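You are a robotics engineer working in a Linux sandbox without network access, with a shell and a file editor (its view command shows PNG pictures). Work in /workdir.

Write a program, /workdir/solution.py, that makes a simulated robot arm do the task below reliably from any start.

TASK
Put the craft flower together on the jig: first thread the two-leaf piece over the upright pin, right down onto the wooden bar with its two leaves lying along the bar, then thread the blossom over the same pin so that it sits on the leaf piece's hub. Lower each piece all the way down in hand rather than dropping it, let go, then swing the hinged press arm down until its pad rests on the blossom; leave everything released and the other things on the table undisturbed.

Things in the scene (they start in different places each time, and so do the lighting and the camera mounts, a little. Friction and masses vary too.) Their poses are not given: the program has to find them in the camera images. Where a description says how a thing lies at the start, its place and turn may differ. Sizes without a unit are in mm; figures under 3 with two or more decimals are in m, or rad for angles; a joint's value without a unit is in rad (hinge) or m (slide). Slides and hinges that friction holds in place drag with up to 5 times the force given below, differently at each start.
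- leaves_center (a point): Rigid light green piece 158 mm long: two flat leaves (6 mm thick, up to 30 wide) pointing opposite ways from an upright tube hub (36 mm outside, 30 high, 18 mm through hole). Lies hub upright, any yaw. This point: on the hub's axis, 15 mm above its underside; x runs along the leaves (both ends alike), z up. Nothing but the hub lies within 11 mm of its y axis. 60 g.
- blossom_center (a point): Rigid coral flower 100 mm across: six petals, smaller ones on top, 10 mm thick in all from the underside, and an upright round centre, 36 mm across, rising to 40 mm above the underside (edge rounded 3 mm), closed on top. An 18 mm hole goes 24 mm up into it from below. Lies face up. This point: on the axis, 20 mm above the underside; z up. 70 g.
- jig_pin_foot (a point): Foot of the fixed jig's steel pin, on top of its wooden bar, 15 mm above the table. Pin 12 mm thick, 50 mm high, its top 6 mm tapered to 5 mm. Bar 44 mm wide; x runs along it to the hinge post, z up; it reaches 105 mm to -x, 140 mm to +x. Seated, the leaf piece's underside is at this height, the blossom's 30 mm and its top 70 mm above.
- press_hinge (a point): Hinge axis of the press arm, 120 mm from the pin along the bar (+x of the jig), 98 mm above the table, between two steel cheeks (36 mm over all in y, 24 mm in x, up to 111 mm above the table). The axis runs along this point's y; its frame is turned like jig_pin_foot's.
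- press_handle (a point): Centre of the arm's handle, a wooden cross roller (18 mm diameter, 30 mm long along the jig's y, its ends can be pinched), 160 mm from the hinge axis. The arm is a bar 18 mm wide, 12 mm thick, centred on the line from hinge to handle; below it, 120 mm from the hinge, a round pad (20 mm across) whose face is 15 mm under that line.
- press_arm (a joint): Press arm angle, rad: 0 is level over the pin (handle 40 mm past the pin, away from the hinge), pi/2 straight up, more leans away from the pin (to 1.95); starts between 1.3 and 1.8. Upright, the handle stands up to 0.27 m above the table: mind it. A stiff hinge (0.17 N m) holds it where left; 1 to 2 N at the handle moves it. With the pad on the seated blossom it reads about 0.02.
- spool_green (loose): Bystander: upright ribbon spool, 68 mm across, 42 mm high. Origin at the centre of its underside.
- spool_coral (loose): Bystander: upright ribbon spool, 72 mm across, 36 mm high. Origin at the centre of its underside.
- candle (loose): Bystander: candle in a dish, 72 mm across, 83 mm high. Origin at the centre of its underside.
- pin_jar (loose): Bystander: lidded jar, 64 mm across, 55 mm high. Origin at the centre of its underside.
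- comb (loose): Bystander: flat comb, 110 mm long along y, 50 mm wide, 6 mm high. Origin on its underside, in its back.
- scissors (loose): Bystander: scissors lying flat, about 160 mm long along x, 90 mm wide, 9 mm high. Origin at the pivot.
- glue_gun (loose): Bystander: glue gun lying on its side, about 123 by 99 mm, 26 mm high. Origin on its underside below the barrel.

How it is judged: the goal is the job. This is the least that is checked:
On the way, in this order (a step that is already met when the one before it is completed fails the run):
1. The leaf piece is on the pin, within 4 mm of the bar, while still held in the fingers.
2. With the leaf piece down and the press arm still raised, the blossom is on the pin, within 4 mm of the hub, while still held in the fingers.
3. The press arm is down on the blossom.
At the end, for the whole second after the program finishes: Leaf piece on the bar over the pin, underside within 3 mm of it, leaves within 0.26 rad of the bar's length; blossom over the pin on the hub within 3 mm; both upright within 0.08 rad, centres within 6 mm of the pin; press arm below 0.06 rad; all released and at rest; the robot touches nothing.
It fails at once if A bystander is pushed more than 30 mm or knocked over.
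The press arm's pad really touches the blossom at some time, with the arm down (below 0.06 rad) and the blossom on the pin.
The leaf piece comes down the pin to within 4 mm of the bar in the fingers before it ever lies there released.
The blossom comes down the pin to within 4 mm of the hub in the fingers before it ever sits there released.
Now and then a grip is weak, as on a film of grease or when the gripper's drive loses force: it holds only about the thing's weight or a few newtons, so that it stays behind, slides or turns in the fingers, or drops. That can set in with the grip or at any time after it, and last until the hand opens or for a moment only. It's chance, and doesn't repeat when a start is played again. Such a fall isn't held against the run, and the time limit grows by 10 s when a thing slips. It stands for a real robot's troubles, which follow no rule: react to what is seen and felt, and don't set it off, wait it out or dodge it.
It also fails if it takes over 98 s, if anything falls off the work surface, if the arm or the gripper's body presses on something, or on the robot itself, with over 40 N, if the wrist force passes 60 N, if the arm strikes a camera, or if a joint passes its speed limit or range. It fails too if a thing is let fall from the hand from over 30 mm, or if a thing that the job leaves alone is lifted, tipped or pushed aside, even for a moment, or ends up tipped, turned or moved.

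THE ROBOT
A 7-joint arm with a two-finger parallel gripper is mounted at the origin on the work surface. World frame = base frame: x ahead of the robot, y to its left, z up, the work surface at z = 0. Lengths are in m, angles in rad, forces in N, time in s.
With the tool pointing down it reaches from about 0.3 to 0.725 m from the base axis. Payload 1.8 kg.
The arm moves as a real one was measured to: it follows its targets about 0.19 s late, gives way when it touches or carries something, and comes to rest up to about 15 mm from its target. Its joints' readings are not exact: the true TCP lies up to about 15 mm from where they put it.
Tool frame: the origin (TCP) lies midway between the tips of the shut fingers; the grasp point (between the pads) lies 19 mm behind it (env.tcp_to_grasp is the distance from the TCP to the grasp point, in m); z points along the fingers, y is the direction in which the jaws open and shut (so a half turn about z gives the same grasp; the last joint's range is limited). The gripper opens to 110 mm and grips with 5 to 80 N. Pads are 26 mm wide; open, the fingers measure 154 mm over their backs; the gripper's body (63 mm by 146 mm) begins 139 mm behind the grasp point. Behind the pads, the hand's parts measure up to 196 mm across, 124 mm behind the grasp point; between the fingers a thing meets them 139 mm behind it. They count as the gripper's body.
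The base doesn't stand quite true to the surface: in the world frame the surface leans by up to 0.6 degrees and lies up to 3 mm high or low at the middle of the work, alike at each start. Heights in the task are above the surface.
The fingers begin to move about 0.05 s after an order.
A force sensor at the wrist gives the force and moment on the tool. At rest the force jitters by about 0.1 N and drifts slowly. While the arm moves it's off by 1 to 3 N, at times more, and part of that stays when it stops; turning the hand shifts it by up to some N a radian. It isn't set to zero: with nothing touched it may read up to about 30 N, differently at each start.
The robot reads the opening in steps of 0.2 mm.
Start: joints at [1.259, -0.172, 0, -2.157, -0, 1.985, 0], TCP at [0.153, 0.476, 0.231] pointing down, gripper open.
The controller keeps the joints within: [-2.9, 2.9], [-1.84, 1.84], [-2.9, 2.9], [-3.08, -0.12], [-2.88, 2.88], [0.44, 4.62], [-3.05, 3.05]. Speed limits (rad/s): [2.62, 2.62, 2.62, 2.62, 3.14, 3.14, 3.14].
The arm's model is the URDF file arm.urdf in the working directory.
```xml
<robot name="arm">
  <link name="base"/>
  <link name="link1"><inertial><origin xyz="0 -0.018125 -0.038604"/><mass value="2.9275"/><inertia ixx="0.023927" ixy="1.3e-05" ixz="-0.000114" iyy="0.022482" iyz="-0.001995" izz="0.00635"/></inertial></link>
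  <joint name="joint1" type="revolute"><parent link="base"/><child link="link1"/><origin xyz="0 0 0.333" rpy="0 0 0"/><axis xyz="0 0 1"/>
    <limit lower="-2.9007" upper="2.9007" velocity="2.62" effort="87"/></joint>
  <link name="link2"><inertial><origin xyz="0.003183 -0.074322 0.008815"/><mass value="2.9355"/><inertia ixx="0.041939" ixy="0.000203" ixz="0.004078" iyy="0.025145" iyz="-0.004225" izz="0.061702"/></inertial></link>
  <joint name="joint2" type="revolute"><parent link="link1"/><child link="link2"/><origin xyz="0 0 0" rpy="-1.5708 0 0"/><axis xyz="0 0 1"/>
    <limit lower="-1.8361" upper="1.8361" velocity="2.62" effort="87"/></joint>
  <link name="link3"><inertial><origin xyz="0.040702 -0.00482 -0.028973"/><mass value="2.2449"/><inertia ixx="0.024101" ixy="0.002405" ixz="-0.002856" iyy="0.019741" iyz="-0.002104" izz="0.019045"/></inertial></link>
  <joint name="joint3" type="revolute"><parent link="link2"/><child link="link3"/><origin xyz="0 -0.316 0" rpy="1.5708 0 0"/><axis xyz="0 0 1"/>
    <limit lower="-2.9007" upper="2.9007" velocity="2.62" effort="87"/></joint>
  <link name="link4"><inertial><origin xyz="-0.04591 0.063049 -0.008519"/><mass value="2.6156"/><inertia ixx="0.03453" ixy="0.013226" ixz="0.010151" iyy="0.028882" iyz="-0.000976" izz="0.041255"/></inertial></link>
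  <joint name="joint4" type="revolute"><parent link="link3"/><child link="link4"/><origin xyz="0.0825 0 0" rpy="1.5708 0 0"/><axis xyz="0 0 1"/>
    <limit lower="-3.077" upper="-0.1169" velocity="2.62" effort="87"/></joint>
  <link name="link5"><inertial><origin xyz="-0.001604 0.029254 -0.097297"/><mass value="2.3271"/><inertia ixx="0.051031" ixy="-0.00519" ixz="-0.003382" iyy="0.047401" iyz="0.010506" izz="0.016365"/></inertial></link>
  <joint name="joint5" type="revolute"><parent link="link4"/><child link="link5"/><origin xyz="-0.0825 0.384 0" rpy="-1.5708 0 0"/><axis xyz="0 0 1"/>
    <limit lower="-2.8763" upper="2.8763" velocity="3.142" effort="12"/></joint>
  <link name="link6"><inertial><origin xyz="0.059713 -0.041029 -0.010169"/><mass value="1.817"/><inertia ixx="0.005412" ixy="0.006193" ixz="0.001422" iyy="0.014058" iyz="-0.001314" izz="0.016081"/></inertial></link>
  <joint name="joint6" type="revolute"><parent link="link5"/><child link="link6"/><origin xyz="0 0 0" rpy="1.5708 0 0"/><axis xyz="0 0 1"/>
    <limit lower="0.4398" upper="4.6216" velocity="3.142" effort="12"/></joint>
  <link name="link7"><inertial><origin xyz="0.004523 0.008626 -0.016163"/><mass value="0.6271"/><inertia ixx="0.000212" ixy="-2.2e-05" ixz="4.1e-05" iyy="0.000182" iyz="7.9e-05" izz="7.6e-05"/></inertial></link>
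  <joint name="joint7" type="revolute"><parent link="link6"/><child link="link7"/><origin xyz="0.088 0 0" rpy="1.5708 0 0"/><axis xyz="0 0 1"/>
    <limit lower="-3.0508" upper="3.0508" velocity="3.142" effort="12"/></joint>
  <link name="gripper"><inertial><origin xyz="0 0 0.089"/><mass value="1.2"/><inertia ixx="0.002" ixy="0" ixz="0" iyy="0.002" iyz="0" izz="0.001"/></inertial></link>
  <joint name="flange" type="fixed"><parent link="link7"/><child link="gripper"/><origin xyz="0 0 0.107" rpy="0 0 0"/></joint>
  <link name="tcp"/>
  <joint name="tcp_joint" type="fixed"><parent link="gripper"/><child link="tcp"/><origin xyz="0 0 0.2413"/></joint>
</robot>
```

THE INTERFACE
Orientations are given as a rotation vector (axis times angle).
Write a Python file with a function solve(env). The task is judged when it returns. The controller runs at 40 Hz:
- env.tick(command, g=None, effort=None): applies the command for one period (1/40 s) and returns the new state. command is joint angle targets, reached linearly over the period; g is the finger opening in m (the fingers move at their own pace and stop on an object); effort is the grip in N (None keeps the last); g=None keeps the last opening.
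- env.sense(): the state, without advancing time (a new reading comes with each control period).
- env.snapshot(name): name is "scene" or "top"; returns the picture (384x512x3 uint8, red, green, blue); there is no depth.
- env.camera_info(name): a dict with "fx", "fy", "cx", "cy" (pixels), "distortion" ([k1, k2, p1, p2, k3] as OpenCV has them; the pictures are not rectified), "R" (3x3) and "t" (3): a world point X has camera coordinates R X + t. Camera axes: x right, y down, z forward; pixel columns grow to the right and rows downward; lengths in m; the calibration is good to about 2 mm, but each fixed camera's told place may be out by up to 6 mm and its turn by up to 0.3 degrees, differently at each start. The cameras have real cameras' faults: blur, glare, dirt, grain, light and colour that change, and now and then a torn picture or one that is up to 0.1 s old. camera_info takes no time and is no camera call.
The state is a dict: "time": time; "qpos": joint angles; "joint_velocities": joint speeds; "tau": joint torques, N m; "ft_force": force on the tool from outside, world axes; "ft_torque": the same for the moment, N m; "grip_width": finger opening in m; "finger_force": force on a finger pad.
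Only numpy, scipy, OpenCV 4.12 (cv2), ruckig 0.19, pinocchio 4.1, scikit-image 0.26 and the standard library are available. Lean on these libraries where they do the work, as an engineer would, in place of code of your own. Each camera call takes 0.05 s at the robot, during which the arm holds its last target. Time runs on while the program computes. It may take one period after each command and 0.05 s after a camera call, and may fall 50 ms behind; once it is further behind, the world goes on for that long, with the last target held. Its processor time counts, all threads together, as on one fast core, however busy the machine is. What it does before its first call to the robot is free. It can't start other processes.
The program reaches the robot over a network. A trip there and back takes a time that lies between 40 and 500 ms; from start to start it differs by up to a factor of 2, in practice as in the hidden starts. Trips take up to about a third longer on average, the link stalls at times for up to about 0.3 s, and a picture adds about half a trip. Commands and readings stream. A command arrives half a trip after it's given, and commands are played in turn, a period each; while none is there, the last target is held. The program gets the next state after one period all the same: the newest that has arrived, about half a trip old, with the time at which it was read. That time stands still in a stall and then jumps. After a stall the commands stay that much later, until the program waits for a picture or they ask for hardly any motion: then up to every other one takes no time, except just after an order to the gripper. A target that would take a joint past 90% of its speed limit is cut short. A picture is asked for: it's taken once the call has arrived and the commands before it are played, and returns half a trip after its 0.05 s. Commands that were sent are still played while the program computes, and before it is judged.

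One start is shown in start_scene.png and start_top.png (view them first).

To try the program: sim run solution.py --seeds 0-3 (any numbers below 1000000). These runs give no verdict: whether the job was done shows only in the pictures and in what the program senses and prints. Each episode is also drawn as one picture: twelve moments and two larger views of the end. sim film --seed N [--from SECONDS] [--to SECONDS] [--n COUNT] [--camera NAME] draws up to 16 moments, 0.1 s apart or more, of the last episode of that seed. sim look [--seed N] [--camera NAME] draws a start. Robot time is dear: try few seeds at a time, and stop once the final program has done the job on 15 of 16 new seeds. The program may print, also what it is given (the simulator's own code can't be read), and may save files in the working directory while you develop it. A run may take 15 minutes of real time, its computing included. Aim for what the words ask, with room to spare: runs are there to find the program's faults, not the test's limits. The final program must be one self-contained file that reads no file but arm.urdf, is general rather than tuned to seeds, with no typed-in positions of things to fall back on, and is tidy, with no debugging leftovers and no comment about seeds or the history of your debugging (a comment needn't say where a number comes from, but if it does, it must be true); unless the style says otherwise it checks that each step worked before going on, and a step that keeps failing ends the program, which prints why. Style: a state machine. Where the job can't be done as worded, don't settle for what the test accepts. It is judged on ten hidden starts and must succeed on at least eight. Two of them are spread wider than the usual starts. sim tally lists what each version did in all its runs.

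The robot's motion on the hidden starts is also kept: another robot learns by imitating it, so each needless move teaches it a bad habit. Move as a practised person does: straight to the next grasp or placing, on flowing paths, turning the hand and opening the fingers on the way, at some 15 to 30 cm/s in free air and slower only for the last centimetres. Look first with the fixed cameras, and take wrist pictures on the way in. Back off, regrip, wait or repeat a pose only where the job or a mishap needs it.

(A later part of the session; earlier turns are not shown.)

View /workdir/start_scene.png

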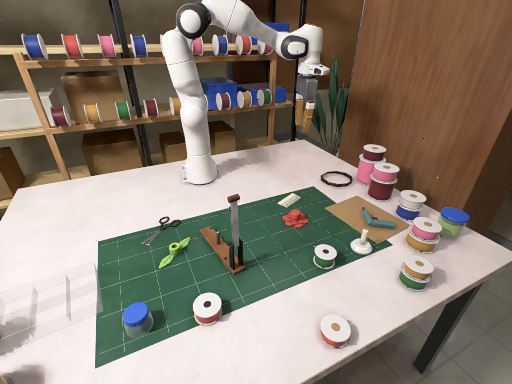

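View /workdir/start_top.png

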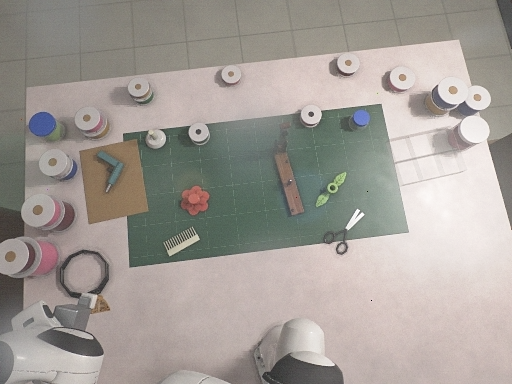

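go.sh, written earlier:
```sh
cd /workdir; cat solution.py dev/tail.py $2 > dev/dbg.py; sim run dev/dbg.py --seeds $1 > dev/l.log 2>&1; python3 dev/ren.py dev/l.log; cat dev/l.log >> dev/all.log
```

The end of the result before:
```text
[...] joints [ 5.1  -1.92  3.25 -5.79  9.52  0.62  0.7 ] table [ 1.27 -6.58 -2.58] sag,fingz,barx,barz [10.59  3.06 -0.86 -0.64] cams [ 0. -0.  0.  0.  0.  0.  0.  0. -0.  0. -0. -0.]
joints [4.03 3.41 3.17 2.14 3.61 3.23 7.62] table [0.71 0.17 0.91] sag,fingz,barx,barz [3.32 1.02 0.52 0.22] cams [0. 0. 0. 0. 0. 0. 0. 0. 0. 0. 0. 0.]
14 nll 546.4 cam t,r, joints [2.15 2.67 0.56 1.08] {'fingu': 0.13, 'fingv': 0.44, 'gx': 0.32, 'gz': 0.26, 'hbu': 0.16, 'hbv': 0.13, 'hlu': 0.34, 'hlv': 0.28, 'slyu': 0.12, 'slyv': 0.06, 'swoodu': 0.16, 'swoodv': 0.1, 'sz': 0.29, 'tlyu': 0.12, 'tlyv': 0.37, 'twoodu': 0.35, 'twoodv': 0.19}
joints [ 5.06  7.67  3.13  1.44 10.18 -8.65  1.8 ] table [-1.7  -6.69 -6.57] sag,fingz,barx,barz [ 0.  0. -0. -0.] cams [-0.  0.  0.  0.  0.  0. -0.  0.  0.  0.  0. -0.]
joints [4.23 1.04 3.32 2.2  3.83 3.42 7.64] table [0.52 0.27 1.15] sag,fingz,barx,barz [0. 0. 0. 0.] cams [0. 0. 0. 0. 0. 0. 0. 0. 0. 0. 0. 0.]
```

```bash
cd /workdir; mkdir -p data/old; mv data/r_s*.pkl data/old; PYTHONPATH=dev python3 - <<'E'
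from ed import *
between('    JOINT_ERRORS =','    PIVOT','''    # Calibration of this robot cell, fitted to pooled sightings and touches and refined in each run:
    # errors of the joint readings, sag per N m of gravity, and the table's height, roll and pitch.
    JOINT_ERRORS = np.array([5.1, -1.9, 3.2, -5.8, 9.5, 0.6, 0.7]) * 1e-3
    SAG = 1.06e-4
    TABLE = np.array([1.3, -6.6, -2.6]) * 1e-3
''')
rep('[3.5 * MM] * 3 + [0.003] * 3','[3 * MM] * 3 + [0.003] * 3','[0.009] * 7','[0.0015] * 4 + [0.0025] * 3','[2 * MM, 0.005, 0.005]','[0.6 * MM, 0.001, 0.002]',
'''        return self.kinematics.hand(q + self.get("joints", x))
''','''        return self.kinematics.hand(q + self.joint_errors(q, x))
''','''    def hand(self, q, x=None):''','''    def joint_errors(self, q, x=None):
        return self.get("joints", x) - self.SAG * self.kinematics.gravity(q)

    def hand(self, q, x=None):''','''    def joints(self, hand''','''    def gravity(self, q):
        return pin.computeGeneralizedGravity(self.model, self.data, q)

    def inertia(self, q):
        return pin.crba(self.model, self.data, q)

    def joints(self, hand''','pin.crba(kinematics.model, kinematics.data, self.wanted)','kinematics.inertia(self.wanted)',
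'self.kinematics, self.belief.get("joints")','self.kinematics, self.belief.joint_errors(self.wanted)',
'[(0, -1), (2, -1), (19.5, 35), (32.5, 70), (40, 112), (0, 112)]','[(0, 2), (2, 2), (19.5, 38), (32.5, 73), (40, 115), (0, 115)]','90), 112, 300','90), 115, 300',
'np.diag([0.17, 0.17] + [0.015] * len(target.axes))','np.diag([0.2, 0.35 if target.material == "finger" else 0.2] + [0.02] * len(target.axes))',
'np.diag([1.0 * MM, 0.4 * MM])','np.diag([0.7 * MM, 0.4 * MM])','OPEN = 70','OPEN = 64','-7 * MM < self.arm.width','-8 * MM < self.arm.width','SHUT = 20','SHUT = 19',
'''    def accept(self''','''    def press_target(self):
        return Target("handle", self.belief.press, lambda at: [(PRESS, at)], np.zeros(3), [])

    def accept(self''','''        press = Target("handle", belief.press, lambda at: [(PRESS, at)], np.zeros(3), [])
''','','[bar, press])','[bar, self.press_target()])',
'''        print(f"{self.arm.state['time']:.1f} s: {what}; trying again")
''','''        self.report(f"{what}; trying again")
''','''    def setback(''','''    def report(self, what):
        print(f"{self.arm.state['time']:.1f} s: {what}")

    def setback(''','''        self.hand_sighted = False
''','')
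between('    def find_piece(','    # ---- feeling','''    def find_piece(self, name, pictures, fallen=False):
        """Search the whole table for a piece. One that has fallen may lean on something."""
        belief = self.belief
        turns = np.arange(0, self.SYMMETRY[name], 0.15)
        (x, y, yaw), contrast = search_table(self.top, pictures[self.top], name, PIECES[name], turns)
        height, lean = (0.02, 0.2) if fallen else (0.3 * MM, 0.002)
        spread = [0.02, 0.02, height, lean, lean, 0.2]
        belief.lay(name, belief.table() * pose([x, y, 0], yaw), spread)
        target = self.piece_target(name, [0, 1, 2] if fallen else [2])

        def seen_by(camera, reach):
            under = self.as_seen(camera, [(BAR, belief.jig())] + self.seated_scene())
            hiding = self.as_seen(camera, self.press_scene())
            return self.accept(*sight(belief, camera, pictures[camera], [target], under, hiding, reach=reach))

        found = seen_by(self.top, 5)
        seen_by(self.scene, 14 if fallen else 5)
        if fallen:
            belief.loosen(name, spread)
            found = seen_by(self.top, 3)
            seen_by(self.scene, 3)
            level = self.SEAT[name] if self.on_pin(belief.lying(name)) else 0.0
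            belief.update(lambda x: belief.get(name, x)[2:5], [level + Belief.PIVOT[2], 0, 0],
                          np.diag([0.3 * MM, 0.002, 0.002]) ** 2, gate=5.5)
        return found and contrast > 0.04

    def find_press(self):
        """Find the press arm's angle anew, with the hand close by."""
        self.arm.settle()
        belief, picture, hand = self.belief, self.picture(self.scene), self.arm.hand()
        hiding = finger_scene(hand, self.arm.width) + [(PALM, hand)]
        belief.reset("press", self.scan_press({self.scene: picture}, np.arange(0.02, 1.96, 0.04), hiding), [0.03])
        fixed = [(BAR, belief.jig()), (POST, belief.jig())] + self.seated_scene()
        self.accept(*sight(belief, self.scene, picture, [self.press_target()],
                           self.as_seen(self.scene, fixed), self.as_seen(self.scene, hiding)))

    def sight_hand(self, carrying):
        """Take in where the fingers are; returns the sighting of the piece in or under them, if any."""
        self.arm.settle()
        picture = self.picture(self.scene)
        belief, q, width = self.belief, self.arm.q, self.arm.width
        targets = [Target("finger", lambda x: belief.hand(q, x), lambda at: finger_scene(at, width), 0.03 * UP, []),
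                   self.piece_target(self.piece, [1, 2], lambda x: belief.carried(q, x)) if carrying
                   else self.piece_target(self.piece, [2])]
        seated = self.as_seen(self.scene, self.seated_scene())
        hiding = self.as_seen(self.scene, self.press_scene() + [(PALM, self.arm.hand())])
        fingers, piece = sight(belief, self.scene, picture, targets, seated, hiding, self.backdrop, reach=6)
        self.accept(fingers)
        return piece

    def see_carried(self):
        """Look at the piece in the hand and follow it if it has slid or turned; returns whether it was seen."""
        piece = self.sight_hand(carrying=True)
        if piece is None or self.belief.update(*piece, gate=4):
            return piece is not None
        self.report(f"the {self.piece} moved in the fingers")
        self.belief.loosen("held", [2 * MM, 0, 8 * MM, 0, 0.2, 0.2])
        return self.accept(piece)

    # ---- planning

    def clearance(self, hands, laden=False):
        """Least distance from the hand, and the piece in it, to the press arm and its post."""
        jig = self.belief.jig()
        line = np.vstack([np.linspace(jig.act(HINGE), end, 9)
                          for end in (self.belief.press().translation, jig.act(HINGE * (1, 1, 0)))])
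        points = np.vstack([(line - hand.translation) @ hand.rotation for hand in hands])[:, None]
        boxes = self.HAND_BOXES
        if laden:
            in_hand = self.belief.in_hand()
            piece = PIECES[self.piece].points @ in_hand.rotation.T + in_hand.translation
            boxes = np.vstack([boxes, [[piece.min(0), piece.max(0)]]])
        return np.linalg.norm(points - np.clip(points, boxes[:, 0], boxes[:, 1]), axis=2).min() - 18 * MM

    def route(self, rise, ending, laden=False):
        """Frames that lead up by `rise` and on to those of `ending`, bending round the press if need be."""
        start, jig = self.arm.aim(), self.belief.jig()
        first = raised(start, rise)
        middle = np.mean(spline([first, ending[0]]), axis=0)
        middle[:2] *= max(0.38 / np.linalg.norm(middle[:2]), 1)
        sides = sorted(self.from_pin(frame)[1] for frame in (first, ending[0]))
        if sides[0] < -0.05 and sides[1] > 0.05:
            middle[2] = max(middle[2], 0.16)
        enough = min(35 * MM, self.clearance([start, first, *ending], laden) - 3 * MM)
        options = []
        for back, higher in [(b, h) for h in (0, 0.25) for b in (0, 0.03, 0.06, 0.09, 0.13, 0.17)]:
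            via = pose(jig.rotation @ [-back, 0, higher]) * frame_from(middle)
            if np.linalg.norm(via.translation[:2]) > 0.3:
                frames = ([first] if rise else []) + [via, *ending]
                clearance = self.clearance(map(frame_from, spline([start, *frames])[::10]), laden)
                if clearance >= enough:
                    return frames
                options.append((clearance, frames))
        return max(options, key=lambda option: option[0])[1]

    def grasp_turn(self):
        """The hand's turn on the piece that needs least wrist motion and keeps clear of the press."""
        piece, jig, now = self.belief.lying(self.piece), self.belief.jig(), yaw_of(self.arm.aim())

        def cost(turn):
            grasp = self.grasp_frame(turn)
            yaw = now + wrap(yaw_of(grasp) - now)
            askew = wrap(turn, np.pi) if self.piece == "leaves" else 0.0
            place = jig * pose((self.SEAT[self.piece] + self.TIP_HEIGHT[self.piece]) * UP, askew)
            wrist = np.arctan2(piece.translation[1], piece.translation[0]) - yaw
            return (abs(yaw - now) + 1.2 * abs(yaw - yaw_of(place)) + 5 * abs(askew) + 100 * (abs(wrist) > 2.6)
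                    + 400 * max(15 * MM - self.clearance([grasp, raised(grasp, 0.08), place]), 0))
        return min(np.arange(-12, 12) * np.pi / 12, key=cost)

    def grasp_frame(self, turn):
        return self.belief.lying(self.piece) * pose(self.TIP_HEIGHT[self.piece] * UP, turn)

    def over_pin(self, height):
        """The hand frame that has the held piece upright on the pin's axis, its underside at a height."""
        in_hand = self.belief.in_hand()
        turn = yaw_of(in_hand)
        if self.piece == "leaves":
            turn -= wrap(turn, np.pi)
        return self.belief.jig() * pose(height * UP, turn) * in_hand.inverse()

    def on_handle(self, angle):
        """The hand frame that pinches the handle; far from the base the fingers slant outwards."""
        handle = (self.belief.jig() * press_frame(angle)).translation
        slant = np.clip(3 * (np.linalg.norm(handle[:2]) - 0.6), 0, 0.6)
        return frame_from([*handle, 0, -slant, yaw_of(self.belief.jig())]) * pose(-self.PINCH_DEPTH * UP)

    def from_pin(self, frame):
        return self.belief.jig().actInv(frame.translation)

    def on_pin(self, piece):
        place = self.from_pin(piece)
        return np.linalg.norm(place[:2]) < 7 * MM and place[2] < PIN_TOP

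''')
between('    def lower(','    # ---- states','''    def carried_height(self):
        return self.from_pin(self.belief.carried(self.arm.q))[2]

    def lower(self, frames, floor):
        """Go down until the piece is stopped, lost, or pushed up in the fingers at the height `floor`."""
        arm = self.arm
        rest = arm.wrench()[2]

        def stopped():
            gap = self.carried_height() - floor
            force = 3 if gap < 3 * MM and arm.speed() < 0.008 else 8
            return arm.wrench(4)[2] - rest > force or gap < -4 * MM or not self.holding()
        if not arm.move(frames, 0.055, 22 * MM, 0.025, stopped, free=False):
            arm.hold(0.8, stopped)

''')
between('    def reach(','    def take_handle(','''    def reach(self):
        """Bring the open fingers around the piece."""
        arm, turn = self.arm, self.grasp_turn()
        arm.opening = self.OPEN
        grasp, here, rest = self.grasp_frame(turn), arm.aim().translation, arm.wrench()[2]
        offset = grasp.actInv(here)
        if np.linalg.norm(offset[:2]) < max(20 * MM, offset[2] - 20 * MM):
            frames = [grasp * pose(0.8 * offset[2] * UP), grasp * pose(2 * MM * UP), grasp]
        else:
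            frames = self.route(max(0.135 - here[2], 0), [grasp * pose(h * MM * UP) for h in (85, 2, 0)])

        def blocked():
            return arm.hand().translation[2] < 0.1 and arm.wrench(4)[2] - rest > 12
        if arm.move(frames, last=15 * MM, last_speed=0.08, until=blocked):
            self.setback(f"the fingers met something on the way to the {self.piece}")
            return self.find_again
        if not self.seated:
            # Until the pin has been felt, the hand is known too roughly in the cameras' terms.
            self.accept(self.sight_hand(carrying=False))
            if np.linalg.norm(arm.hand().translation - self.grasp_frame(turn).translation) > 5 * MM:
                arm.move([self.grasp_frame(turn)])
        return self.grip

    def grip(self):
        """Shut the jaws on the piece's hub."""
        if not self.close(HUB_WIDTH, 40):
            self.setback(f"the fingers missed the {self.piece}")
            self.let_go()
            return self.find_again
        self.belief.take(self.piece, self.arm.q)
        self.belief.lay(self.piece, self.belief.carried(self.arm.q), [6 * MM, 6 * MM, 0.5 * MM, 0.01, 0.01, 0.2])
        return self.carry

    def carry(self):
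        """Take the piece in one low arc to just above the pin; one that fell onto it is only lifted a little."""
        arm = self.arm
        if self.on_pin(self.belief.carried(arm.q)):
            frames, then = [self.over_pin(self.SEAT[self.piece] + 12 * MM)], self.thread
        else:
            goal = self.over_pin(PIN_TOP + 12 * MM)
            rise = max(goal.translation[2] - arm.aim().translation[2] + 15 * MM, 0.06)
            frames, then = self.route(rise, [raised(goal, 15 * MM), goal], laden=True), self.line_up
        if arm.move(frames, speed=0.27, until=lambda: not self.holding()):
            return self.recover
        return then

    def line_up(self):
        """See how the piece hangs over the pin."""
        self.see_carried()
        if not self.holding():
            return self.recover
        if tilt_of(self.belief.in_hand()) > 0.25 or self.clearance([self.over_pin(self.SEAT[self.piece])]) < 5 * MM:
            self.setback(f"the {self.piece} hung askew")
            return self.put_back
        return self.thread

    def thread(self):
        """Lower the piece over the pin until it is felt to sit; look if it stops at another height."""
        arm, belief, seat = self.arm, self.belief, self.SEAT[self.piece]
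        height = self.from_pin(arm.aim() * belief.in_hand())[2]
        self.lower([self.over_pin(h) for h in (height - 2 * MM, height - 10 * MM, seat - 14 * MM)], seat)
        if not self.holding():
            self.lay_on_seat()
            return self.recover
        q = arm.q

        def place(x):
            return belief.jig(x).actInv(belief.carried(q, x).translation)

        if abs(self.carried_height() - seat) < 3 * MM:
            belief.update(place, seat * UP, np.diag([2.5 * MM, 2.5 * MM, 0.5 * MM]) ** 2)
            return self.release
        seen = self.see_carried()
        if seen and self.carried_height() < seat + 5 * MM:
            return self.release
        self.setback(f"the {self.piece} caught on the pin", allowed=5)
        if seen and abs(self.carried_height() - PIN_TOP) < 4 * MM:
            belief.update(lambda x: place(x)[2], PIN_TOP, MM ** 2)
            belief.loosen("held", [5 * MM, 3 * MM, 0, 0, 0, 0])
        arm.move([raised(arm.hand(), PIN_TOP + 10 * MM - self.carried_height())], speed=0.12, free=False)
        return self.line_up if seen else self.put_back

    def release(self):
        """Open the jaws from the seated piece."""
        self.lay_on_seat()
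        self.let_go()
        self.seated.append(self.piece)
        if self.piece == "blossom":
            return self.take_handle
        self.piece = "blossom"
        return self.reach

    def put_back(self):
        """Set the piece down where it lay at the start, to grip it afresh."""
        arm = self.arm
        home, yaw = self.homes[self.piece], yaw_of(arm.aim())
        turn = wrap(yaw_of(home) - yaw - yaw_of(self.belief.in_hand()), self.SYMMETRY[self.piece])
        spot = pose(home.translation, yaw + turn)
        arm.move(self.route(0.03, [raised(spot, 0.12), raised(spot, 0.06)], laden=True))
        arm.settle()
        self.lower([spot], 0)
        self.let_go()
        self.belief.lay(self.piece, home, [8 * MM, 8 * MM, 0.5 * MM, 0.01, 0.01, 0.2])
        return self.look_down

    def recover(self):
        """The piece has left the fingers."""
        self.setback(f"the {self.piece} slipped from the fingers", allowed=4)
        self.let_go()
        return self.look_down

    def look_down(self):
        """See whether the piece lies about where it is expected."""
        return self.reach if self.accept(self.sight_hand(carrying=False)) else self.find_again

    def find_again(self):
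        """Swing the arm out of the top camera's way and search for the piece."""
        here = self.arm.aim().translation
        bearing = np.copysign(1.2, here[1])
        aside = pose([0.42 * np.cos(bearing), 0.42 * np.sin(bearing), 0.18], bearing / 2)
        self.arm.move(self.route(max(0.15 - here[2], 0), [aside]))
        while not self.find_piece(self.piece, self.both_pictures(), fallen=True):
            self.setback(f"the {self.piece} could not be found")
        if tilt_of(self.belief.lying(self.piece)) > 0.8:
            raise GiveUp(f"the {self.piece} fell over and cannot be gripped from above")
        return self.reach

''')
between('    def press_angle(','def solve','''    def find_handle(self):
        """Open the jaws and look where the press arm has stayed."""
        self.let_go()
        self.find_press()
        return self.take_handle

    def withdraw(self):
        """Let go, lift the hand clear and see that the press arm has stayed down."""
        self.let_go()
        self.arm.move([raised(self.arm.aim(), 0.07)])
        self.find_press()
        if self.belief.get("press")[0] < 0.15:
            return None
        self.setback("the press arm did not stay down", allowed=1)
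        return self.take_handle


''')
rep('pictures = {camera: self.picture(camera) for camera in (self.top, self.scene)}','pictures = self.both_pictures()',
'''    def as_seen(self, camera, scene''','''    def both_pictures(self):
        return {camera: self.picture(camera) for camera in (self.top, self.scene)}

    def as_seen(self, camera, scene''','''        self.backdrop = None
''','''        self.backdrop = None
        self.homes = {}
''','''            piece = self.as_seen(self.scene, [(model, self.belief.lying(name))])
''','''            self.homes[name] = self.belief.lying(name)
            piece = self.as_seen(self.scene, [(model, self.homes[name])])
''','''    def lower(''','''    def lay_on_seat(self):
        jig = self.belief.jig()
        seat = jig * pose(self.SEAT[self.piece] * UP, yaw_of(jig.actInv(self.belief.carried(self.arm.q))))
        self.belief.lay(self.piece, seat, [2 * MM, 2 * MM, 0.5 * MM, 0.01, 0.01, 0.15])

    def lower(''',
'''        arm.move([arm.hand()], free=False)
''','''        if arm.speed() < 0.02:
            arm.move([arm.hand()], free=False)
''','Take the load off and open the jaws.','Open the jaws, and if the hand has come to rest on something, take the load off.')
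rep("b.hand(q-pin","b.hand(q-pin","x0[:22]=0","x0[:22]=Belief(K).x[:22]",fn='dev/cal.py')
E
cat > dev/brief.sh <<'E'
grep -v "see top.*m=[012]\.\|TAG\|printed\|drawn\|m=[012]\.\|survey\|reach w\|grip w\|line_up\|carry\|take_handle\|swing w\|withdraw w\|felt 1\|scan 1\|The flower" /workdir/dev/l.log | sed 's/(forces.*limit)//'
E
bash dev/go.sh 14-21; bash dev/brief.sh
```

```text
seed 14: stopped at 0.33 s: the program stopped with an error, or used up its computing time (0.33 s)
  peaks : {'wrist_N': 0.03, 'joint_speed': 0.0}
    Traceback (most recent call last):
      File "/workdir/dev/dbg.py", line 1109, in solve
        Job(env).run()
        ~~~~~~~~~~~~^^
      File "/workdir/dev/dbg.py", line 1162, in run
        state=state()
      File "/workdir/dev/dbg.py", line 932, in reach
        arm, turn = self.arm, self.grasp_turn()
                              ~~~~~~~~~~~~~~~^^
      File "/workdir/dev/dbg.py", line 837, in grasp_turn
        return min(np.arange(-12, 12) * np.pi / 12, key=cost)
      File "/workdir/dev/dbg.py", line 836, in cost
        + 400 * max(15 * MM - self.clearance([grasp, raised(grasp, 0.08), place]), 0))
                              ~~~~~~~~~~~~~~^^^^^^^^^^^^^^^^^^^^^^^^^^^^^^^^^^^^^
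      File "/workdir/dev/dbg.py", line 797, in clearance
        boxes = self.HAND_BOXES
                ^^^^^^^^^^^^^^^
    AttributeError: 'Job' object has no attribute 'HAND_BOXES'
    end 0.3 joints [ 5.1 -1.9  3.2 -5.8  9.5  0.6  0.7] table [ 1.4  -6.6  -3.58] jig [ 0.45 -0.09  0.26] [1.66]
seed 15: stopped at 0.36 s: the program stopped with an error, or used up its computing time (0.36 s)
  peaks : {'wrist_N': 0.03, 'joint_speed': 0.0}
    Traceback (most recent call last):
      File "/workdir/dev/dbg.py", line 1109, in solve
        Job(env).run()
        ~~~~~~~~~~~~^^
      File "/workdir/dev/dbg.py", line 1162, in run
        state=state()
      File "/workdir/dev/dbg.py", line 932, in reach
        arm, turn = self.arm, self.grasp_turn()
                              ~~~~~~~~~~~~~~~^^
      File "/workdir/dev/dbg.py", line 837, in grasp_turn
        return min(np.arange(-12, 12) * np.pi / 12, key=cost)
      File "/workdir/dev/dbg.py", line 836, in cost
        + 400 * max(15 * MM - self.clearance([grasp, raised(grasp, 0.08), place]), 0))
                              ~~~~~~~~~~~~~~^^^^^^^^^^^^^^^^^^^^^^^^^^^^^^^^^^^^^
      File "/workdir/dev/dbg.py", line 797, in clearance
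        boxes = self.HAND_BOXES
                ^^^^^^^^^^^^^^^
    AttributeError: 'Job' object has no attribute 'HAND_BOXES'
    end 0.3 joints [ 5.1 -1.9  3.2 -5.8  9.5  0.6  0.7] table [ 1.32 -6.64 -2.8 ] jig [ 0.53 -0.   -0.32] [1.73]
seed 16: stopped at 0.41 s: the program stopped with an error, or used up its computing time (0.41 s)
  peaks : {'wrist_N': 0.04, 'joint_speed': 0.0}
    Traceback (most recent call last):
      File "/workdir/dev/dbg.py", line 1109, in solve
        Job(env).run()
        ~~~~~~~~~~~~^^
      File "/workdir/dev/dbg.py", line 1162, in run
        state=state()
      File "/workdir/dev/dbg.py", line 932, in reach
        arm, turn = self.arm, self.grasp_turn()
                              ~~~~~~~~~~~~~~~^^
      File "/workdir/dev/dbg.py", line 837, in grasp_turn
        return min(np.arange(-12, 12) * np.pi / 12, key=cost)
      File "/workdir/dev/dbg.py", line 836, in cost
        + 400 * max(15 * MM - self.clearance([grasp, raised(grasp, 0.08), place]), 0))
                              ~~~~~~~~~~~~~~^^^^^^^^^^^^^^^^^^^^^^^^^^^^^^^^^^^^^
      File "/workdir/dev/dbg.py", line 797, in clearance
        boxes = self.HAND_BOXES
                ^^^^^^^^^^^^^^^
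    AttributeError: 'Job' object has no attribute 'HAND_BOXES'
    end 0.4 joints [ 5.1 -1.9  3.2 -5.8  9.5  0.6  0.7] table [ 1.13 -6.31 -2.44] jig [ 0.54  0.03 -0.1 ] [1.62]
seed 17: stopped at 0.33 s: the program stopped with an error, or used up its computing time (0.33 s)
  peaks : {'wrist_N': 0.03, 'joint_speed': 0.0}
    Traceback (most recent call last):
      File "/workdir/dev/dbg.py", line 1109, in solve
        Job(env).run()
        ~~~~~~~~~~~~^^
      File "/workdir/dev/dbg.py", line 1162, in run
        state=state()
      File "/workdir/dev/dbg.py", line 932, in reach
        arm, turn = self.arm, self.grasp_turn()
                              ~~~~~~~~~~~~~~~^^
      File "/workdir/dev/dbg.py", line 837, in grasp_turn
        return min(np.arange(-12, 12) * np.pi / 12, key=cost)
      File "/workdir/dev/dbg.py", line 836, in cost
        + 400 * max(15 * MM - self.clearance([grasp, raised(grasp, 0.08), place]), 0))
                              ~~~~~~~~~~~~~~^^^^^^^^^^^^^^^^^^^^^^^^^^^^^^^^^^^^^
      File "/workdir/dev/dbg.py", line 797, in clearance
        boxes = self.HAND_BOXES
                ^^^^^^^^^^^^^^^
    AttributeError: 'Job' object has no attribute 'HAND_BOXES'
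    end 0.3 joints [ 5.1 -1.9  3.2 -5.8  9.5  0.6  0.7] table [ 1.28 -6.62 -2.62] jig [ 0.54 -0.13 -0.09] [1.74]
seed 18: stopped at 0.43 s: the program stopped with an error, or used up its computing time (0.43 s)
  peaks : {'wrist_N': 0.04, 'joint_speed': 0.0}
    Traceback (most recent call last):
      File "/workdir/dev/dbg.py", line 1109, in solve
        Job(env).run()
        ~~~~~~~~~~~~^^
      File "/workdir/dev/dbg.py", line 1162, in run
        state=state()
      File "/workdir/dev/dbg.py", line 932, in reach
        arm, turn = self.arm, self.grasp_turn()
                              ~~~~~~~~~~~~~~~^^
      File "/workdir/dev/dbg.py", line 837, in grasp_turn
        return min(np.arange(-12, 12) * np.pi / 12, key=cost)
      File "/workdir/dev/dbg.py", line 836, in cost
        + 400 * max(15 * MM - self.clearance([grasp, raised(grasp, 0.08), place]), 0))
                              ~~~~~~~~~~~~~~^^^^^^^^^^^^^^^^^^^^^^^^^^^^^^^^^^^^^
      File "/workdir/dev/dbg.py", line 797, in clearance
        boxes = self.HAND_BOXES
                ^^^^^^^^^^^^^^^
    AttributeError: 'Job' object has no attribute 'HAND_BOXES'
    end 0.4 joints [ 5.1 -1.9  3.2 -5.8  9.5  0.6  0.7] table [ 1.16 -6.59 -2.01] jig [ 0.54  0.08 -0.3 ] [1.71]
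seed 19: stopped at 0.44 s: the program stopped with an error, or used up its computing time (0.44 s)
  peaks : {'wrist_N': 0.04, 'joint_speed': 0.0}
    Traceback (most recent call last):
      File "/workdir/dev/dbg.py", line 1109, in solve
        Job(env).run()
        ~~~~~~~~~~~~^^
      File "/workdir/dev/dbg.py", line 1162, in run
        state=state()
      File "/workdir/dev/dbg.py", line 932, in reach
        arm, turn = self.arm, self.grasp_turn()
                              ~~~~~~~~~~~~~~~^^
      File "/workdir/dev/dbg.py", line 837, in grasp_turn
        return min(np.arange(-12, 12) * np.pi / 12, key=cost)
      File "/workdir/dev/dbg.py", line 836, in cost
        + 400 * max(15 * MM - self.clearance([grasp, raised(grasp, 0.08), place]), 0))
                              ~~~~~~~~~~~~~~^^^^^^^^^^^^^^^^^^^^^^^^^^^^^^^^^^^^^
      File "/workdir/dev/dbg.py", line 797, in clearance
        boxes = self.HAND_BOXES
                ^^^^^^^^^^^^^^^
    AttributeError: 'Job' object has no attribute 'HAND_BOXES'
    end 0.4 joints [ 5.1 -1.9  3.2 -5.8  9.5  0.6  0.7] table [ 1.33 -6.79 -2.74] jig [ 0.5  -0.06 -0.31] [1.59]
seed 20: stopped at 0.32 s: the program stopped with an error, or used up its computing time (0.32 s)
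  peaks : {'wrist_N': 0.03, 'joint_speed': 0.0}
    Traceback (most recent call last):
      File "/workdir/dev/dbg.py", line 1109, in solve
        Job(env).run()
        ~~~~~~~~~~~~^^
      File "/workdir/dev/dbg.py", line 1162, in run
        state=state()
      File "/workdir/dev/dbg.py", line 932, in reach
        arm, turn = self.arm, self.grasp_turn()
                              ~~~~~~~~~~~~~~~^^
      File "/workdir/dev/dbg.py", line 837, in grasp_turn
        return min(np.arange(-12, 12) * np.pi / 12, key=cost)
      File "/workdir/dev/dbg.py", line 836, in cost
        + 400 * max(15 * MM - self.clearance([grasp, raised(grasp, 0.08), place]), 0))
                              ~~~~~~~~~~~~~~^^^^^^^^^^^^^^^^^^^^^^^^^^^^^^^^^^^^^
      File "/workdir/dev/dbg.py", line 797, in clearance
        boxes = self.HAND_BOXES
                ^^^^^^^^^^^^^^^
    AttributeError: 'Job' object has no attribute 'HAND_BOXES'
    end 0.3 joints [ 5.1 -1.9  3.2 -5.8  9.5  0.6  0.7] table [ 1.33 -6.81 -2.73] jig [ 0.53 -0.11  0.02] [1.38]
seed 21: stopped at 0.33 s: the program stopped with an error, or used up its computing time (0.33 s)
  peaks : {'wrist_N': 0.03, 'joint_speed': 0.0}
    Traceback (most recent call last):
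      File "/workdir/dev/dbg.py", line 1109, in solve
        Job(env).run()
        ~~~~~~~~~~~~^^
      File "/workdir/dev/dbg.py", line 1162, in run
        state=state()
      File "/workdir/dev/dbg.py", line 932, in reach
        arm, turn = self.arm, self.grasp_turn()
                              ~~~~~~~~~~~~~~~^^
      File "/workdir/dev/dbg.py", line 837, in grasp_turn
        return min(np.arange(-12, 12) * np.pi / 12, key=cost)
      File "/workdir/dev/dbg.py", line 836, in cost
        + 400 * max(15 * MM - self.clearance([grasp, raised(grasp, 0.08), place]), 0))
                              ~~~~~~~~~~~~~~^^^^^^^^^^^^^^^^^^^^^^^^^^^^^^^^^^^^^
      File "/workdir/dev/dbg.py", line 797, in clearance
        boxes = self.HAND_BOXES
                ^^^^^^^^^^^^^^^
    AttributeError: 'Job' object has no attribute 'HAND_BOXES'
    end 0.3 joints [ 5.1 -1.9  3.2 -5.8  9.5  0.6  0.7] table [ 1.52 -6.59 -3.58] jig [ 0.54 -0.01 -0.29] [1.45]
8 run
```

```bash
cd /workdir; PYTHONPATH=dev python3 - <<'E'
from ed import *
rep('''np.pi / 3}
''','''np.pi / 3}
    # Lowest and highest corners of the open fingers' tips, their roots and the gripper's body.
    HAND_BOXES = np.array([[(-13, -52, 0), (13, 52, 38)],
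                           [(-18, -75, 38), (18, 75, 158)],
                           [(-32, -73, 158), (32, 73, 300)]]) * MM
''')
E
cat > dev/plan.py <<'E'
import os; os.environ['OMP_NUM_THREADS']=os.environ['OPENBLAS_NUM_THREADS']='1'
import sys,pickle,time; sys.path.insert(0,'.')
from solution import *
np.set_printoptions(precision=3,suppress=True,linewidth=190)
d=pickle.load(open('data/g_s0.pkl','rb'))
class Env:
    def sense(s): return dict(d['s0'])
    def camera_info(s,n): return d[n]
    def tick(s,q,g,e): st=dict(d['s0']); st['qpos']=J.arm.wanted.copy(); st['grip_width']=max(g,s.size); s.Q.append(q); return st
o=Arm._step
def st(self,f,free): o(self,f,free); H.append(self.hand()); ER.append(np.linalg.norm(H[-1].translation-f.translation))
Arm._step=st; Job.sight_hand=lambda *a,**k:None
rng=np.random.default_rng(0); R=[]
for i in range(150):
    e=Env(); e.Q=[]; e.size=.032; J=Job(e); b=J.belief; b.reset('jig',[rng.uniform(.40,.63),rng.uniform(-.16,.16),rng.uniform(-.5,.5)],[0]*3); b.reset('press',rng.uniform(1.3,1.8),[0]); sg=rng.choice([-1,1]); ER=[]; c=[]
    for n,s in (('leaves',sg),('blossom',-sg)):
        while 1:
            p=pose([rng.uniform(.33,.68),s*rng.uniform(.14,.43),0],rng.uniform(0,3.14))
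            if abs(J.from_pin(p)[1])>.105 and np.linalg.norm(p.translation)<.725: break
        b.lay(n,p,[1e-3]*6)
    for n in PIECES:
        H=[]; J.reach(); c.append(J.clearance(H[::3])); J.grip(); H=[]; J.carry(); c.append(J.clearance(H[::3],True)); J.arm.move([J.over_pin(J.SEAT[n])]); J.release()
    e.size=.028; J.take_handle(); J.arm.move([J.on_handle(a) for a in np.linspace(b.get('press')[0],0,16)],.2)
    Q=np.array(e.Q); r=np.r_[c,max(ER),(abs(np.diff(Q,axis=0))*40/J.arm.kinematics.model.velocityLimit).max(),Q[:,3].max(),Q[:,3].min(),abs(Q[:,6]).max()]; R.append(r)
    if min(c)<.012 or r[4]>.002 or r[5]>.85: print(i,r,b.get('jig'),b.get('press'))
print(np.min(R,0),np.max(R,0))
E
sed -i 's/self.wrenches = deque(maxlen=6)/self.wrenches = deque([np.r_[self.state["ft_force"], self.state["ft_torque"]]], maxlen=6)/' solution.py; python3 dev/plan.py
```

```text
0 [ 0.012  0.018  0.028  0.028  0.     1.062 -1.293 -2.379  1.269] [ 0.547 -0.074 -0.459] [1.308]
11 [ 0.193  0.022  0.025  0.025  0.     1.181 -1.395 -2.713  0.56 ] [0.527 0.099 0.06 ] [1.444]
17 [ 0.034  0.019  0.032  0.032  0.     1.018 -1.286 -2.378  0.736] [ 0.571 -0.103 -0.112] [1.331]
20 [ 0.217  0.023  0.075  0.053  0.     0.971 -1.748 -2.754  2.057] [0.511 0.1   0.103] [1.628]
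24 [ 0.071  0.019  0.033  0.033  0.     1.073 -1.729 -2.686  2.385] [ 0.531 -0.13  -0.109] [1.337]
25 [ 0.211  0.019  0.03   0.03   0.     0.907 -1.668 -2.666  0.662] [0.589 0.127 0.083] [1.32]
29 [ 0.526  0.023  0.071  0.053  0.     0.943 -1.77  -2.418  1.048] [ 0.541 -0.136 -0.254] [1.587]
33 [ 0.097  0.022  0.027  0.027  0.     1.067 -1.292 -2.66   0.501] [ 0.49  -0.011  0.324] [1.64]
35 [ 0.229  0.023  0.071  0.053  0.     0.922 -1.296 -2.625  1.604] [0.62  0.069 0.481] [1.587]
38 [ 0.284  0.023  0.059  0.044  0.     1.008 -1.74  -2.377  1.297] [ 0.522  0.109 -0.013] [1.538]
41 [ 0.255  0.023  0.075  0.053  0.     1.143 -1.746 -2.41   1.558] [ 0.521 -0.046  0.137] [1.638]
42 [ 0.065  0.021  0.057  0.051  0.     1.106 -1.255 -2.566  0.777] [0.526 0.036 0.111] [1.491]
49 [-0.004  0.014  0.049  0.049  0.     0.89  -1.413 -2.638  1.605] [ 0.45  -0.046 -0.277] [1.441]
52 [ 0.234  0.02   0.036  0.036  0.     1.089 -1.744 -2.776  0.826] [0.551 0.06  0.086] [1.358]
59 [ 0.35   0.023  0.034  0.034  0.     1.012 -1.4   -2.614  0.963] [ 0.509 -0.112 -0.413] [1.669]
66 [ 0.123  0.023  0.072  0.056  0.     0.942 -1.608 -2.665  1.146] [ 0.578 -0.097 -0.204] [1.598]
68 [ 0.025  0.009  0.031  0.034  0.     0.612 -1.801 -2.52   0.535] [ 0.469  0.152 -0.135] [1.342]
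71 [ 0.038  0.02   0.045  0.039  0.     0.874 -1.424 -2.731  0.544] [ 0.498 -0.079  0.324] [1.622]
73 [ 0.147  0.023  0.066  0.052  0.     0.858 -1.738 -2.541  2.357] [0.586 0.13  0.253] [1.548]
81 [-0.015  0.023  0.076  0.053  0.     0.558 -1.621 -2.745  0.665] [ 0.403 -0.108 -0.206] [1.64]
86 [ 0.02   0.016  0.029  0.029  0.     1.055 -1.712 -2.525  1.47 ] [ 0.548 -0.05   0.06 ] [1.311]
93 [ 0.058  0.018  0.038  0.038  0.     0.866 -1.438 -2.666  0.429] [0.429 0.113 0.316] [1.368]
95 [ 0.015  0.009  0.028  0.032  0.     1.135 -1.559 -2.653  0.535] [ 0.433  0.096 -0.256] [1.331]
96 [ 0.472  0.021  0.041  0.041  0.     0.982 -1.763 -2.25   0.8  ] [ 0.571 -0.096 -0.415] [1.386]
99 [ 0.129  0.018  0.028  0.028  0.     0.989 -1.693 -2.243  0.545] [0.574 0.03  0.039] [1.305]
100 [ 0.041  0.023  0.058  0.039  0.     0.91  -1.56  -2.783  1.518] [ 0.404 -0.107  0.04 ] [1.605]
105 [-0.012  0.013  0.054  0.051  0.     0.668 -1.507 -2.773  0.862] [ 0.407 -0.001 -0.169] [1.474]
108 [ 0.249  0.018  0.031  0.033  0.     1.014 -1.412 -2.614  1.128] [ 0.481 -0.147  0.483] [1.338]
111 [ 0.236  0.023  0.034  0.036  0.     0.94  -1.434 -2.707  0.938] [ 0.555  0.067 -0.294] [1.763]
113 [ 0.311  0.021  0.039  0.038  0.     0.891 -1.549 -2.49   1.773] [ 0.471 -0.159  0.017] [1.486]
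132 [ 0.124  0.022  0.058  0.055  0.     0.877 -1.714 -2.445  0.929] [0.506 0.086 0.406] [1.497]
136 [ 0.263  0.022  0.054  0.05   0.     1.006 -1.719 -2.413  0.277] [ 0.513 -0.124 -0.466] [1.474]
138 [-0.018  0.003  0.036  0.036  0.     0.889 -1.328 -2.595  0.97 ] [ 0.456 -0.087  0.128] [1.36]
143 [ 0.077  0.022  0.053  0.041  0.     0.885 -1.711 -2.392  0.573] [ 0.509  0.125 -0.276] [1.545]
144 [ 0.148  0.017  0.034  0.034  0.     1.037 -1.251 -2.592  0.875] [0.533 0.123 0.191] [1.346]
149 [ 0.469  0.019  0.029  0.029  0.     0.982 -1.782 -2.429  1.401] [ 0.592 -0.055 -0.022] [1.314]
[-0.018  0.003  0.025  0.022  0.     0.356 -2.002 -2.841  0.19 ] [ 0.526  0.023  0.084  0.056  0.     1.181 -1.233 -2.163  2.62 ]
```

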